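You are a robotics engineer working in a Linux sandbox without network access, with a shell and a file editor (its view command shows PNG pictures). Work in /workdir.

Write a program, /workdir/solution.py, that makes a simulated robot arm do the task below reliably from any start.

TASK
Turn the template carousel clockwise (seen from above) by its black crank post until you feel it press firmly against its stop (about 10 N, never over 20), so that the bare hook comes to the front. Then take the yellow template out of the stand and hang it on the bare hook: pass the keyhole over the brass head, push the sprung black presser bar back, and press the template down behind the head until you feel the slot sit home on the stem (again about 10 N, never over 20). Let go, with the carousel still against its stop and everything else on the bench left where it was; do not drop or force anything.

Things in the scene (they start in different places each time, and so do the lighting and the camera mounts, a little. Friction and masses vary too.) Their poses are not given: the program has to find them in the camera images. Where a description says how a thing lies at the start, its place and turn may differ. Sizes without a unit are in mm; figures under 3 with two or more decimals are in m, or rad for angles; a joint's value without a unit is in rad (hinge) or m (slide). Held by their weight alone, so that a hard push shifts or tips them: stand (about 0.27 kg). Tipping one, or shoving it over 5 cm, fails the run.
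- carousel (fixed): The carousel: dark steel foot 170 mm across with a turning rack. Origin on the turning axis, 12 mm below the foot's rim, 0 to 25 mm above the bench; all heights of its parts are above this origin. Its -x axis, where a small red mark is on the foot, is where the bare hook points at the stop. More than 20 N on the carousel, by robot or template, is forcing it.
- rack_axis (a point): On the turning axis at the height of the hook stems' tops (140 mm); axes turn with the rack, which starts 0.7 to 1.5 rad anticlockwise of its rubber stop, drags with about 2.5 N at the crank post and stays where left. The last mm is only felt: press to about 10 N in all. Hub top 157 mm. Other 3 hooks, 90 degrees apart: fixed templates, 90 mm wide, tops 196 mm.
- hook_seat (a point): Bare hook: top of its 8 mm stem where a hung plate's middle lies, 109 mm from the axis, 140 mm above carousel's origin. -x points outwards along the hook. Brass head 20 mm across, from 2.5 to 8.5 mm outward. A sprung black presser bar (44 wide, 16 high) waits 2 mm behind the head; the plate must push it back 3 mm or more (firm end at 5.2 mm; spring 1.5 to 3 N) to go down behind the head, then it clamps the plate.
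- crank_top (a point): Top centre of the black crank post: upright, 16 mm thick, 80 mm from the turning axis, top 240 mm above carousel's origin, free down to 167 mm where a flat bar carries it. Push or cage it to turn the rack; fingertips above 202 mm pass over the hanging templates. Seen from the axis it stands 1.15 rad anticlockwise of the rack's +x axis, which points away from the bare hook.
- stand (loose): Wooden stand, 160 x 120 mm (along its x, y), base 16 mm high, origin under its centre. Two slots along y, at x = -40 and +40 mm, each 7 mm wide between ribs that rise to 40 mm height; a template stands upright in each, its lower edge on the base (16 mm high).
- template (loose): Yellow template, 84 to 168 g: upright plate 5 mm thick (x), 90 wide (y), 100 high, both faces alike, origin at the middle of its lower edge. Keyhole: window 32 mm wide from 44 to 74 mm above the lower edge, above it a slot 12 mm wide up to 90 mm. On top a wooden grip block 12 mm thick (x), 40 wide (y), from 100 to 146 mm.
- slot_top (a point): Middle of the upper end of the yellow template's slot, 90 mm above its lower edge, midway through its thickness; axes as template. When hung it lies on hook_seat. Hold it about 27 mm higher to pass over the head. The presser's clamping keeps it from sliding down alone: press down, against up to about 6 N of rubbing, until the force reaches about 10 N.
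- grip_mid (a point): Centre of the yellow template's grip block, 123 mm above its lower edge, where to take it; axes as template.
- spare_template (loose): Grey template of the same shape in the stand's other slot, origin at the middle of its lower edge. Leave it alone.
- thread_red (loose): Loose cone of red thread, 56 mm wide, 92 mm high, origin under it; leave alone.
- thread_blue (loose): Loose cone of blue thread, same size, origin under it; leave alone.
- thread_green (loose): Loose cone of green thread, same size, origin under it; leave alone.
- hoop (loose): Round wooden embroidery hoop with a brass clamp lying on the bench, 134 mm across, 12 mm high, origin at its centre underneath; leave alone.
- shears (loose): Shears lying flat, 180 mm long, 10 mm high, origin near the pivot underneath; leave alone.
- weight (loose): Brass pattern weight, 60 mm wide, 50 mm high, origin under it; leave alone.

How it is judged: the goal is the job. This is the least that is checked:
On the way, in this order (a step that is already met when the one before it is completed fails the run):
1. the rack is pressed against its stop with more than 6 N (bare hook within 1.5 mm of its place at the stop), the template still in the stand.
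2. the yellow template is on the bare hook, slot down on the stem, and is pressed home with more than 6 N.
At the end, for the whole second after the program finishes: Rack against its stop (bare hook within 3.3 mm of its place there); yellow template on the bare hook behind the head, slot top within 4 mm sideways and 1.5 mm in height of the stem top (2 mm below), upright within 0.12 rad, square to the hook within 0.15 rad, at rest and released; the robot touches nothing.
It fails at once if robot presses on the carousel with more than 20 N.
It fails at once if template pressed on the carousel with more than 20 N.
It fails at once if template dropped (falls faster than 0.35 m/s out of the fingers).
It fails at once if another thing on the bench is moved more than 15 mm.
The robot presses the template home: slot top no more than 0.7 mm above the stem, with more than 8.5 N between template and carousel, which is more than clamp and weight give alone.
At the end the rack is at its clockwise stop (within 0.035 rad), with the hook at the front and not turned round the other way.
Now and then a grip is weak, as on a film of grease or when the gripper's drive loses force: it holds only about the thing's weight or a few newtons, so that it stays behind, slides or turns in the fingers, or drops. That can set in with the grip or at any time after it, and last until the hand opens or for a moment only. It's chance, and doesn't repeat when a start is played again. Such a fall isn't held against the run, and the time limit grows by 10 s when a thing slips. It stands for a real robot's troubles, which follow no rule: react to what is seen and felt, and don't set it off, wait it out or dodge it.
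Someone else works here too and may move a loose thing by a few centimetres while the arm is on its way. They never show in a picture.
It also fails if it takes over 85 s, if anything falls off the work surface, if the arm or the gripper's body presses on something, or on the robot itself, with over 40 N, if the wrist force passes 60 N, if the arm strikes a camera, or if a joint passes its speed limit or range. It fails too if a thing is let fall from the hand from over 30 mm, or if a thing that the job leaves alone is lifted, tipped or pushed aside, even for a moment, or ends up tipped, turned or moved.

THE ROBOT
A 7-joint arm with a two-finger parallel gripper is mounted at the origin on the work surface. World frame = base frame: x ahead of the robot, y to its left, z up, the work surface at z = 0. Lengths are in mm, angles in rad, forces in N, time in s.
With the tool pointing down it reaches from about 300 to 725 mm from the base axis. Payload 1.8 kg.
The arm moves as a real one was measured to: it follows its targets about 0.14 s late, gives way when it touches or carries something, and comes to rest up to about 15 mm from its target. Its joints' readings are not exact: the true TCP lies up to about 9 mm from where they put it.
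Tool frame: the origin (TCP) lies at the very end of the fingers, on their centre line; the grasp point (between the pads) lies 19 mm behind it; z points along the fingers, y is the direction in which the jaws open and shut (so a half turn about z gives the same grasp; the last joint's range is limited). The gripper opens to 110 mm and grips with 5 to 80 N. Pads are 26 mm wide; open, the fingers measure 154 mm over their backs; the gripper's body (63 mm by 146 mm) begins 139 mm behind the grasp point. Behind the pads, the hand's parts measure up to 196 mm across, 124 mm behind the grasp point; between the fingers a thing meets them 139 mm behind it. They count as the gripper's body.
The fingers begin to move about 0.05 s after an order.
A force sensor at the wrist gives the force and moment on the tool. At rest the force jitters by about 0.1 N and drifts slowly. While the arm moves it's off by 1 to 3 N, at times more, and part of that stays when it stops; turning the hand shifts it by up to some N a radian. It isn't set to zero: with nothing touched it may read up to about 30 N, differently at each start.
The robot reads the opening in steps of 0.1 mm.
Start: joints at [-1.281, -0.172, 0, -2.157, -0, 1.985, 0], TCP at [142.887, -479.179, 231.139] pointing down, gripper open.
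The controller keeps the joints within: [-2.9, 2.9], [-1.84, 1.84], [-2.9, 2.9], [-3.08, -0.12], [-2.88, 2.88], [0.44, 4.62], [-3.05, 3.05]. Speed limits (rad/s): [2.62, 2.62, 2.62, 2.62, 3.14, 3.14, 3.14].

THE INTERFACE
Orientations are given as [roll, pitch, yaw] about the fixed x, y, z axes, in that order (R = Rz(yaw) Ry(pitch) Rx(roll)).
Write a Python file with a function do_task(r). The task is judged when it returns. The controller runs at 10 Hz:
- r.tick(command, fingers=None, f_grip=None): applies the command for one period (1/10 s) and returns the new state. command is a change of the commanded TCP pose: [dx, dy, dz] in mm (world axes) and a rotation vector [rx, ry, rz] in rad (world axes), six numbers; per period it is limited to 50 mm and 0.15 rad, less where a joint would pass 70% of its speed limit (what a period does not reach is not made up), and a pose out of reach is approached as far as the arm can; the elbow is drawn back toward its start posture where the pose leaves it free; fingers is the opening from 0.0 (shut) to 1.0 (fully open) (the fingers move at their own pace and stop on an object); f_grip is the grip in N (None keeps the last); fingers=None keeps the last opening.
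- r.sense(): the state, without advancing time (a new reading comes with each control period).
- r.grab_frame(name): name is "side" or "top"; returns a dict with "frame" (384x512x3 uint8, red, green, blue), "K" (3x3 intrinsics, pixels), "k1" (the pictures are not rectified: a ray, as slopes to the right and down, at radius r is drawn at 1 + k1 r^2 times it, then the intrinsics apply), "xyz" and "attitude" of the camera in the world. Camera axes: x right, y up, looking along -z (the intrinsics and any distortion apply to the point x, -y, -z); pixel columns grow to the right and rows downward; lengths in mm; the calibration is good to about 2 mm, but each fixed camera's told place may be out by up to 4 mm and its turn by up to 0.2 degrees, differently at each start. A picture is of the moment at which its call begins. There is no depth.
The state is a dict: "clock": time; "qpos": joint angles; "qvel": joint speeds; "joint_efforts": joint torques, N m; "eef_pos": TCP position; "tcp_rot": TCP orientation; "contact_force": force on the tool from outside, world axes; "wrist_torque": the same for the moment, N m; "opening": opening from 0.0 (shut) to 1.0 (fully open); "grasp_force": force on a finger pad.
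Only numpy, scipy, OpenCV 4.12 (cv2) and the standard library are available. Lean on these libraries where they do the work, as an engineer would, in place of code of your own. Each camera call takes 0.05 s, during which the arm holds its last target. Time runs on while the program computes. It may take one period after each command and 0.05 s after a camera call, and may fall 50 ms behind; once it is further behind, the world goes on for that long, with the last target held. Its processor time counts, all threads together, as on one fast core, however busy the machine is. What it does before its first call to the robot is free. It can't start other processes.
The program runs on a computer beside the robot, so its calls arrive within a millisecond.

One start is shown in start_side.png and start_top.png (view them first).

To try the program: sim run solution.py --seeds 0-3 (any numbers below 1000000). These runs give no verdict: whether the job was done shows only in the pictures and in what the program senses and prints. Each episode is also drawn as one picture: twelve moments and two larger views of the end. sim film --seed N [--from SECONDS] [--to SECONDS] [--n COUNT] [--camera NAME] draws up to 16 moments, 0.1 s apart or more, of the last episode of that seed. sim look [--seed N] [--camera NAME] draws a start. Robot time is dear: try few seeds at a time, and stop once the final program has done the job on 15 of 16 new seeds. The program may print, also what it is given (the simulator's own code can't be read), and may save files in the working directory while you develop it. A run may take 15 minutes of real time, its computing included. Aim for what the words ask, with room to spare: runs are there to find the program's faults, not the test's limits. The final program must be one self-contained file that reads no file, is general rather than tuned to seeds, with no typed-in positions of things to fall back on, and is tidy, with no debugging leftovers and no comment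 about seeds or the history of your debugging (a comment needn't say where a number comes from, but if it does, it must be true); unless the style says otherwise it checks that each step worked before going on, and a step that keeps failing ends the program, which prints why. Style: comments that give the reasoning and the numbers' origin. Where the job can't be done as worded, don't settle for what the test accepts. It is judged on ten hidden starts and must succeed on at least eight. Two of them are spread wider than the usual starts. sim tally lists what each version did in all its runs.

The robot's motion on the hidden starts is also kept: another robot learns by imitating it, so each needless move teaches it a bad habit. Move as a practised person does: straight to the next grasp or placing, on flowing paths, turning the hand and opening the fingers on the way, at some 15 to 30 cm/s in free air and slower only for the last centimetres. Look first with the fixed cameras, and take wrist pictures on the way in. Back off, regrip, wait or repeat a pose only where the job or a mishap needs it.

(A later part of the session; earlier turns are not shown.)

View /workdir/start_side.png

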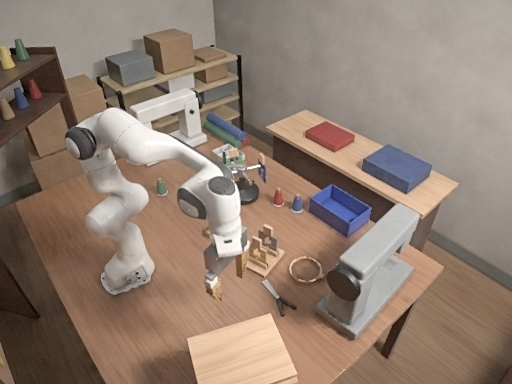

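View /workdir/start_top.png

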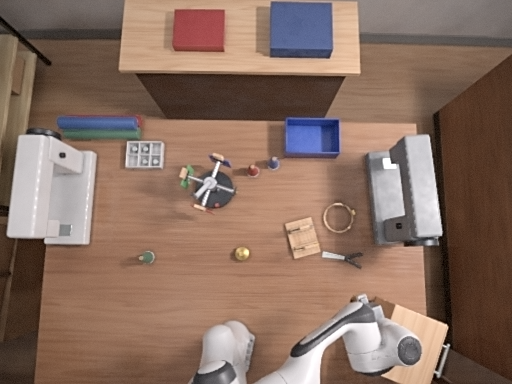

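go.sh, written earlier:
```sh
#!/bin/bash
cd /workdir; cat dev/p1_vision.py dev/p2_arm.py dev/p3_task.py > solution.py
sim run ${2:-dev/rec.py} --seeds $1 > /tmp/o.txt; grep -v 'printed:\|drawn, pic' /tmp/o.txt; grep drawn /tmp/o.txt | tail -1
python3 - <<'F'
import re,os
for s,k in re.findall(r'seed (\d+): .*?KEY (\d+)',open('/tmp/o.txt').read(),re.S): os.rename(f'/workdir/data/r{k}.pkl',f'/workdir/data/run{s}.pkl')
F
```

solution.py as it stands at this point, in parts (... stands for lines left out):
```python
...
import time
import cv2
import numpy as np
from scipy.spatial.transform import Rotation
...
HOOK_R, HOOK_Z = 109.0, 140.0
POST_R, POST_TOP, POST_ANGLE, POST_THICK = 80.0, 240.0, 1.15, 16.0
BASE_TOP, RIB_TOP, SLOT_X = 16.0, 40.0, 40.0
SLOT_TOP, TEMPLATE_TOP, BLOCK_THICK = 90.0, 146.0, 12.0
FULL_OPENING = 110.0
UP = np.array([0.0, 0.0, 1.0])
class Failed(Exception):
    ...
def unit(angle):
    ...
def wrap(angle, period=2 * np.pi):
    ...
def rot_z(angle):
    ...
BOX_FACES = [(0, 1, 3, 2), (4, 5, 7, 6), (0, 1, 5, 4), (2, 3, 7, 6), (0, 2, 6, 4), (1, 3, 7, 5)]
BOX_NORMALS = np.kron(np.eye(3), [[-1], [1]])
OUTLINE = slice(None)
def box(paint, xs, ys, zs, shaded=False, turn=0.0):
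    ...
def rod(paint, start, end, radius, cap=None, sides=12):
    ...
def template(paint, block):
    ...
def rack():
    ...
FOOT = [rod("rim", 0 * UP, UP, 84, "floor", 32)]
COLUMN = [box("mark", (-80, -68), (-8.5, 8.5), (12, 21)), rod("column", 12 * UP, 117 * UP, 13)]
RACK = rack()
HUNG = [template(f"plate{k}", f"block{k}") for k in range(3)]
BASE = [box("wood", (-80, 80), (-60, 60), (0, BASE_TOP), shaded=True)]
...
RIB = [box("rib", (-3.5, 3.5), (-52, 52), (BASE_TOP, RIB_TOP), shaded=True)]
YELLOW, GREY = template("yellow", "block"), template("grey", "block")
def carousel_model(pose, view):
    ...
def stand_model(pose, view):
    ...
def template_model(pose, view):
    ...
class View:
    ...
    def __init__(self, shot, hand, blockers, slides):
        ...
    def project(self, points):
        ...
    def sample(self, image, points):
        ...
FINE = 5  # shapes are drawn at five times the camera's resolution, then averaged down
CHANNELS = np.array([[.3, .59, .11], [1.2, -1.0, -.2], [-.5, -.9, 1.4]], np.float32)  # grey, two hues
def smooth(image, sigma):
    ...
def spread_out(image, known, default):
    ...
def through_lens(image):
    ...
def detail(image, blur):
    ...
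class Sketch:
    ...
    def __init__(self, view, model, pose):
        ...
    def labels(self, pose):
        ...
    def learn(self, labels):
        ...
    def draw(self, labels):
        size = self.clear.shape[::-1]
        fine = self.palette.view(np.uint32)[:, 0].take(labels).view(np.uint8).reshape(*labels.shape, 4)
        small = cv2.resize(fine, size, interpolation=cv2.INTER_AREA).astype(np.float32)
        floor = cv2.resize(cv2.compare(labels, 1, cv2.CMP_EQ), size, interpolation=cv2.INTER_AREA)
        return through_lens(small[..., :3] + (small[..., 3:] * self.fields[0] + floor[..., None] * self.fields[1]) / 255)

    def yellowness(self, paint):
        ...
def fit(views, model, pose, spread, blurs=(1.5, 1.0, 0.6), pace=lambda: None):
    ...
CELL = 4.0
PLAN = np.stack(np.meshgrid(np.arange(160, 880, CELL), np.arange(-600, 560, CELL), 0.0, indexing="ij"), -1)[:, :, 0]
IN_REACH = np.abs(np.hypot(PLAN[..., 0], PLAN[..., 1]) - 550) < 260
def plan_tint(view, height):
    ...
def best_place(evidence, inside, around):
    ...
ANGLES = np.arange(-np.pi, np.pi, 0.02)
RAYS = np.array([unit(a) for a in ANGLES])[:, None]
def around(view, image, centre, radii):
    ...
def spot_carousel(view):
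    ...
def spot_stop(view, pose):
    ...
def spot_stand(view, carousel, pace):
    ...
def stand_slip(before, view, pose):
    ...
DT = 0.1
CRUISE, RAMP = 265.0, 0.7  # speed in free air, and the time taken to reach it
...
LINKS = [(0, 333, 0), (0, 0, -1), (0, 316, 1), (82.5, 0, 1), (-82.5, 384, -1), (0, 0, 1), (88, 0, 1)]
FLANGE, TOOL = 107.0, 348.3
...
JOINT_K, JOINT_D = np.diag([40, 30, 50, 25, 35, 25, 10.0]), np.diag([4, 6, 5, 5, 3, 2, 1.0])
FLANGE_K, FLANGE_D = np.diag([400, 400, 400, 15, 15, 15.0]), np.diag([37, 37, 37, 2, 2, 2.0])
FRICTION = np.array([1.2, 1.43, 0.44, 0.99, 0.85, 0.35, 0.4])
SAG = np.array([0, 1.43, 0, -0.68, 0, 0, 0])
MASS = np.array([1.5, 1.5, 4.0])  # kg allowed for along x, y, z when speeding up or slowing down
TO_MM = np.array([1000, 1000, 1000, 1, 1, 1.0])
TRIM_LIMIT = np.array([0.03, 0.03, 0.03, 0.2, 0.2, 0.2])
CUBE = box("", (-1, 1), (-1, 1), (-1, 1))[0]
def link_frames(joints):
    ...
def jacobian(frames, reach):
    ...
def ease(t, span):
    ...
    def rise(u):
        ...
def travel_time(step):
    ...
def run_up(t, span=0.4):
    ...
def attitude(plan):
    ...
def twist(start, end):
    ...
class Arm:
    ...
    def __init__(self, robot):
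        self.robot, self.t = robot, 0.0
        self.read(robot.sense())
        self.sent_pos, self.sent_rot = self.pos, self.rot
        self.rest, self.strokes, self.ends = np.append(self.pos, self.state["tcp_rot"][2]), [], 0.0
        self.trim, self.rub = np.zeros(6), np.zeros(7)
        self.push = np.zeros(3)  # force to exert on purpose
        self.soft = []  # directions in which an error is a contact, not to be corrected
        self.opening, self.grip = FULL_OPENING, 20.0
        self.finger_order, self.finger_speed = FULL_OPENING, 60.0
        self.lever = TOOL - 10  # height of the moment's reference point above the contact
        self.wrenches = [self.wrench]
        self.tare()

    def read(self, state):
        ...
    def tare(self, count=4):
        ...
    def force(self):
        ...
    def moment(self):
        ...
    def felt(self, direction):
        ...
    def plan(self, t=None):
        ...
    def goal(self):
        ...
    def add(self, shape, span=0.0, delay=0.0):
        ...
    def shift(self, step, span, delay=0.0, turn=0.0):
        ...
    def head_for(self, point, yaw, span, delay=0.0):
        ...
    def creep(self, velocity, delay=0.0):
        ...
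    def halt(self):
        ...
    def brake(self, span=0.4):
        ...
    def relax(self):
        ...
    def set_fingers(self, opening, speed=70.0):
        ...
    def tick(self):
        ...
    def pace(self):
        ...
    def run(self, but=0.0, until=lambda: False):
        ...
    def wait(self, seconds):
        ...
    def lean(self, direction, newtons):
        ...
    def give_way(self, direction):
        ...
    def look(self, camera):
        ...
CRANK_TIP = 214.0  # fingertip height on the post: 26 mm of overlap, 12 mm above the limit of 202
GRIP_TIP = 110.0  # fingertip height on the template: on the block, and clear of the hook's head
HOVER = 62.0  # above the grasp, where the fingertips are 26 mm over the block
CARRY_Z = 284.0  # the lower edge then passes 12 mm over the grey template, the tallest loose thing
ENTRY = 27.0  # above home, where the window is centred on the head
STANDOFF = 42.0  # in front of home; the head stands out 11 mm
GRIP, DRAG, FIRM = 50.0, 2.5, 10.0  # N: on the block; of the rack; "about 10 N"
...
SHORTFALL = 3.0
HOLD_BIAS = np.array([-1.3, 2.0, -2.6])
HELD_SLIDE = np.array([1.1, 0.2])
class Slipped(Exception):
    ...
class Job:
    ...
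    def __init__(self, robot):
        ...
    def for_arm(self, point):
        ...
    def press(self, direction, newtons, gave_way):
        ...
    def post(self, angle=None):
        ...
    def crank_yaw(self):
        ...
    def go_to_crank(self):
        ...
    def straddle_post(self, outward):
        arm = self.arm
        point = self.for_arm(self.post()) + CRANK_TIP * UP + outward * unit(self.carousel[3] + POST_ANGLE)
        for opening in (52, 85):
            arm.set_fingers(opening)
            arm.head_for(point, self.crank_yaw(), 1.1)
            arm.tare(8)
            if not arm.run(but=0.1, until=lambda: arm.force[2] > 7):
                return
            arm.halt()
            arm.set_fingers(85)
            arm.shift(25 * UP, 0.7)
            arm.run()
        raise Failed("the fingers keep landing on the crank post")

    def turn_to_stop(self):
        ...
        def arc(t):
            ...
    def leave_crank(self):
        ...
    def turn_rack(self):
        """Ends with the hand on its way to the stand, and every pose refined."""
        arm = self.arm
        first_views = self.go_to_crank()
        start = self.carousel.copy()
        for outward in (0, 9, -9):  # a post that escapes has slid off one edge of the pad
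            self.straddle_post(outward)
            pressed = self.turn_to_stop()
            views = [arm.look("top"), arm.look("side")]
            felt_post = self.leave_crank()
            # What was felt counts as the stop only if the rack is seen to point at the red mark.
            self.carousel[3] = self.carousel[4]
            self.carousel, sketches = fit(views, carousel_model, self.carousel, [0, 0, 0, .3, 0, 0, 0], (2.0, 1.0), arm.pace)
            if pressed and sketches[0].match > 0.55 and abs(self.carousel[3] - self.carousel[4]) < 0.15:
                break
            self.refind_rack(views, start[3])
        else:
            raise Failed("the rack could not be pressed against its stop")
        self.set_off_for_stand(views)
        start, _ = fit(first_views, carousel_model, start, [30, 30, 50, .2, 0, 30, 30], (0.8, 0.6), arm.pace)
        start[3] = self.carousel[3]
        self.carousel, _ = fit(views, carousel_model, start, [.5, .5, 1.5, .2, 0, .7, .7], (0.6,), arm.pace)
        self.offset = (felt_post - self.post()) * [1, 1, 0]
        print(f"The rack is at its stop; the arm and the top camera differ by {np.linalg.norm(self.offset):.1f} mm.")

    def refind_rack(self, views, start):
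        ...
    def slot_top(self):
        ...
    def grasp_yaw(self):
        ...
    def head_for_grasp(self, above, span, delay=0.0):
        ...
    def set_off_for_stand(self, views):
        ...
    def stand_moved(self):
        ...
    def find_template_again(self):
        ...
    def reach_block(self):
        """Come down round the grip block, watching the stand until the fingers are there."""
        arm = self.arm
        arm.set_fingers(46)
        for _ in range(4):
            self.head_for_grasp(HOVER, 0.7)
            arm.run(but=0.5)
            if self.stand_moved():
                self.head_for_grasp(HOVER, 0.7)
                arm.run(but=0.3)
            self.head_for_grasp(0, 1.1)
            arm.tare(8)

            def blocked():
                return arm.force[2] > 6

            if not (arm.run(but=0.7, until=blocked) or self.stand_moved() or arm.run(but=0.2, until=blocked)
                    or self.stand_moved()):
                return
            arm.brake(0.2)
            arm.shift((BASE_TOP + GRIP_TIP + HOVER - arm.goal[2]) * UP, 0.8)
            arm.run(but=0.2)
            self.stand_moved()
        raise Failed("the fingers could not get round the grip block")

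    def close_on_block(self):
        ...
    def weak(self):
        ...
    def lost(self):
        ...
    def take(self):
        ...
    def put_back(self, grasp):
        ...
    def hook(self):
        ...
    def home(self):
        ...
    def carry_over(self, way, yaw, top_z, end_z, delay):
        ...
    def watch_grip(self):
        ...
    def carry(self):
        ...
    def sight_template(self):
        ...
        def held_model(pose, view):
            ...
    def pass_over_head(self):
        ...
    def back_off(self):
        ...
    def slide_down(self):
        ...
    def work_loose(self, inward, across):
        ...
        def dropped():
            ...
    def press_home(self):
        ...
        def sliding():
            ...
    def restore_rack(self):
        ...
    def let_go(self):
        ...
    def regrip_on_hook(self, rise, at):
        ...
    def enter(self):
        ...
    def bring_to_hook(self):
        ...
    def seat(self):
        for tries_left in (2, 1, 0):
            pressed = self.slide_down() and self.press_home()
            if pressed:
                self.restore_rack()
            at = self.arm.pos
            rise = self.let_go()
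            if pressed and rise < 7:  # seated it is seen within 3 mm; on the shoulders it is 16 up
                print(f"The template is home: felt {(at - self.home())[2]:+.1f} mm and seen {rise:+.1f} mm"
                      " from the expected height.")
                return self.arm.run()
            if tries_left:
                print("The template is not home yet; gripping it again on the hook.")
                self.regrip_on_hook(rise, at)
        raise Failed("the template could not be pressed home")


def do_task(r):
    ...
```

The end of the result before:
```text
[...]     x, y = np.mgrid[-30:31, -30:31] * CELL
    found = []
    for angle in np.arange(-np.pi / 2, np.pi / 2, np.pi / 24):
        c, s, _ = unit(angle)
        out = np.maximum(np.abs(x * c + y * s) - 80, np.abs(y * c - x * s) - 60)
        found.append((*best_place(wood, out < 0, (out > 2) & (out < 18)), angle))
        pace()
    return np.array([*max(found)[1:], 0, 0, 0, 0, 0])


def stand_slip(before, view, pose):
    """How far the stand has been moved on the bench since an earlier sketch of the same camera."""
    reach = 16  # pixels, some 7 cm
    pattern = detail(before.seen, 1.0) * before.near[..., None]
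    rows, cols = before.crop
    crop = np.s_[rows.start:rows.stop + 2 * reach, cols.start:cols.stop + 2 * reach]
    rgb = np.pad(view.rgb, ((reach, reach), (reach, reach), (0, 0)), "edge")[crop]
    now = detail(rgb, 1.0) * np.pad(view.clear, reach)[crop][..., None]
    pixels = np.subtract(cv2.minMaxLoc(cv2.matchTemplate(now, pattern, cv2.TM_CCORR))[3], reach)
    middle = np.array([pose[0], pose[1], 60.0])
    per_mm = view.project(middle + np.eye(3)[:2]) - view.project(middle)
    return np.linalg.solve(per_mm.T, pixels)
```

```bash
cd /workdir && python3 - <<'F'
def sub(f,a,b):
    s=open(f).read(); assert s.count(a)==1,(a,s.count(a)); open(f,'w').write(s.replace(a,b))
p1,p2,p3='dev/p1_vision.py','dev/p2_arm.py','dev/p3_task.py'
sub(p1,"""        return through_lens(small[..., :3] + (small[..., 3:] * self.fields[0] + floor[..., None] * self.fields[1]) / 255)
""","""        ground = small[..., 3:] * self.fields[0] + floor[..., None] * self.fields[1]
        return through_lens(small[..., :3] + ground / 255)
""")
sub(p3,"""            self.carousel, sketches = fit(views, carousel_model, self.carousel, [0, 0, 0, .3, 0, 0, 0], (2.0, 1.0), arm.pace)
""","""            angle_only = [0, 0, 0, .3, 0, 0, 0]
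            self.carousel, sketches = fit(views, carousel_model, self.carousel, angle_only, (2.0, 1.0), arm.pace)
""")
sub(p3,"seen within 3 mm;","seen within 4 mm;")
sub(p3,"""        arm = self.arm
        arm.set_fingers(46)
        for _ in range(4):
""","""        arm = self.arm

        def blocked():
            return arm.force[2] > 6

        arm.set_fingers(46)
        for _ in range(4):
""")
sub(p3,"""            arm.tare(8)

            def blocked():
                return arm.force[2] > 6

""","""            arm.tare(8)
""")
sub(p2,"# height of the moment's reference point above the contact","# from the contact up to the point the moment is given about")
F
cat dev/p1_vision.py dev/p2_arm.py dev/p3_task.py > solution.py; awk 'length>120{print FILENAME": "FNR": "length}' solution.py; python3 -m pyflakes solution.py 2>&1 | head; cat dev/inj.py; cat dev/mk.py; dev/go.sh 28-31
```

```text
import sys,json;sys.path.insert(0,'/workdir/dev')
from rec import *
import rec
PLAN=json.load(open('/workdir/dev/inj.json'))
class P(sol.Job):
    done=False
    def go_to_crank(s):
        v=super().go_to_crank();s.inj=PLAN['%d'%abs(v[0].eye[0]*1000)];print('INJECT',s.inj)
        if 'crank' in s.inj: s.carousel[:2]+=s.inj['crank']
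        if 'sag' in s.inj:
            a=s.arm;orig=a.robot.tick;st=dict(t=None,over=False)
            def tick(c,f,g):
                if st['t'] is None and a.state['grasp_force']>45: st['t']=a.t
                if st['t'] and not st['over'] and a.t>st['t']+s.inj['sag']:
                    g=6.
                    if a.gap>20: st['over']=True
                return orig(c,f,g)
            a.robot.tick=tick
        return v
    def sight_template(s):
        super().sight_template()
        if 'miss' in s.inj and not s.done: s.hold=s.hold+s.inj['miss'];s.done=True
    def press_home(s):
        if 'redo' in s.inj and not s.done: s.done=True;return False
        return super().press_home()
    def set_off_for_stand(s,views):
        super().set_off_for_stand(views)
        if 'moved' in s.inj:   # pretend the earlier sighting was elsewhere
            k=s.stand_sketch;dx,dy=s.inj['moved'];m=np.array([*s.stand[:2],60.]);v=k.view
            J=v.project(m+np.eye(3)[:2])-v.project(m);s.stand[:2]+=np.linalg.solve(J.T,[dx,dy]);s.stand[2]+=.15
            r,c=k.crop;k.crop=np.s_[r.start+dy:r.stop+dy,c.start+dx:c.stop+dx];s.head_for_grasp(sol.HOVER,1.);print('shifted',np.linalg.solve(J.T,[dx,dy]))
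def do_task(r): run(r,P)
import sys,json,pickle
T=eval(sys.argv[1])
json.dump({'%d'%abs(pickle.load(open(f'/workdir/data/run{s}.pkl','rb'))['fr'][0]['xyz'][0]*1000):v for s,v in T.items()},open('/workdir/dev/inj.json','w'));print(','.join(map(str,T)))
seed 28: ran (23.85 s)
  peaks (forces smoothed over 0.04 s; joint_speed as a share of its limit): {'wrist_N': 11.14, 'joint_speed': 0.42}
    The rack is at its stop; the arm and the top camera differ by 4.6 mm.
    The template is home: felt +1.9 mm and seen +3.4 mm from the expected height.
    KEY 408357 clock 22.6 t 22.6
seed 29: ran (23.45 s)
  peaks (forces smoothed over 0.04 s; joint_speed as a share of its limit): {'wrist_N': 11.27, 'joint_speed': 0.32}
    The rack is at its stop; the arm and the top camera differ by 3.8 mm.
    The template is home: felt +1.4 mm and seen -2.5 mm from the expected height.
    KEY 410643 clock 22.1 t 22.2
seed 30: ran (26.05 s)
  peaks (forces smoothed over 0.04 s; joint_speed as a share of its limit): {'wrist_N': 12.29, 'joint_speed': 0.31}
    The rack is at its stop; the arm and the top camera differ by 8.4 mm.
    The template is home: felt -0.6 mm and seen +1.4 mm from the expected height.
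    KEY 390423 clock 24.8 t 24.8
seed 31: ran (22.25 s)
  peaks (forces smoothed over 0.04 s; joint_speed as a share of its limit): {'wrist_N': 11.36, 'joint_speed': 0.41}
    The rack is at its stop; the arm and the top camera differ by 2.3 mm.
    The template is home: felt +0.1 mm and seen -0.1 mm from the expected height.
    KEY 386438 clock 20.9 t 21.0
4 run
seed 31 drawn, picture: /workdir/pics/film_74_31.png
```

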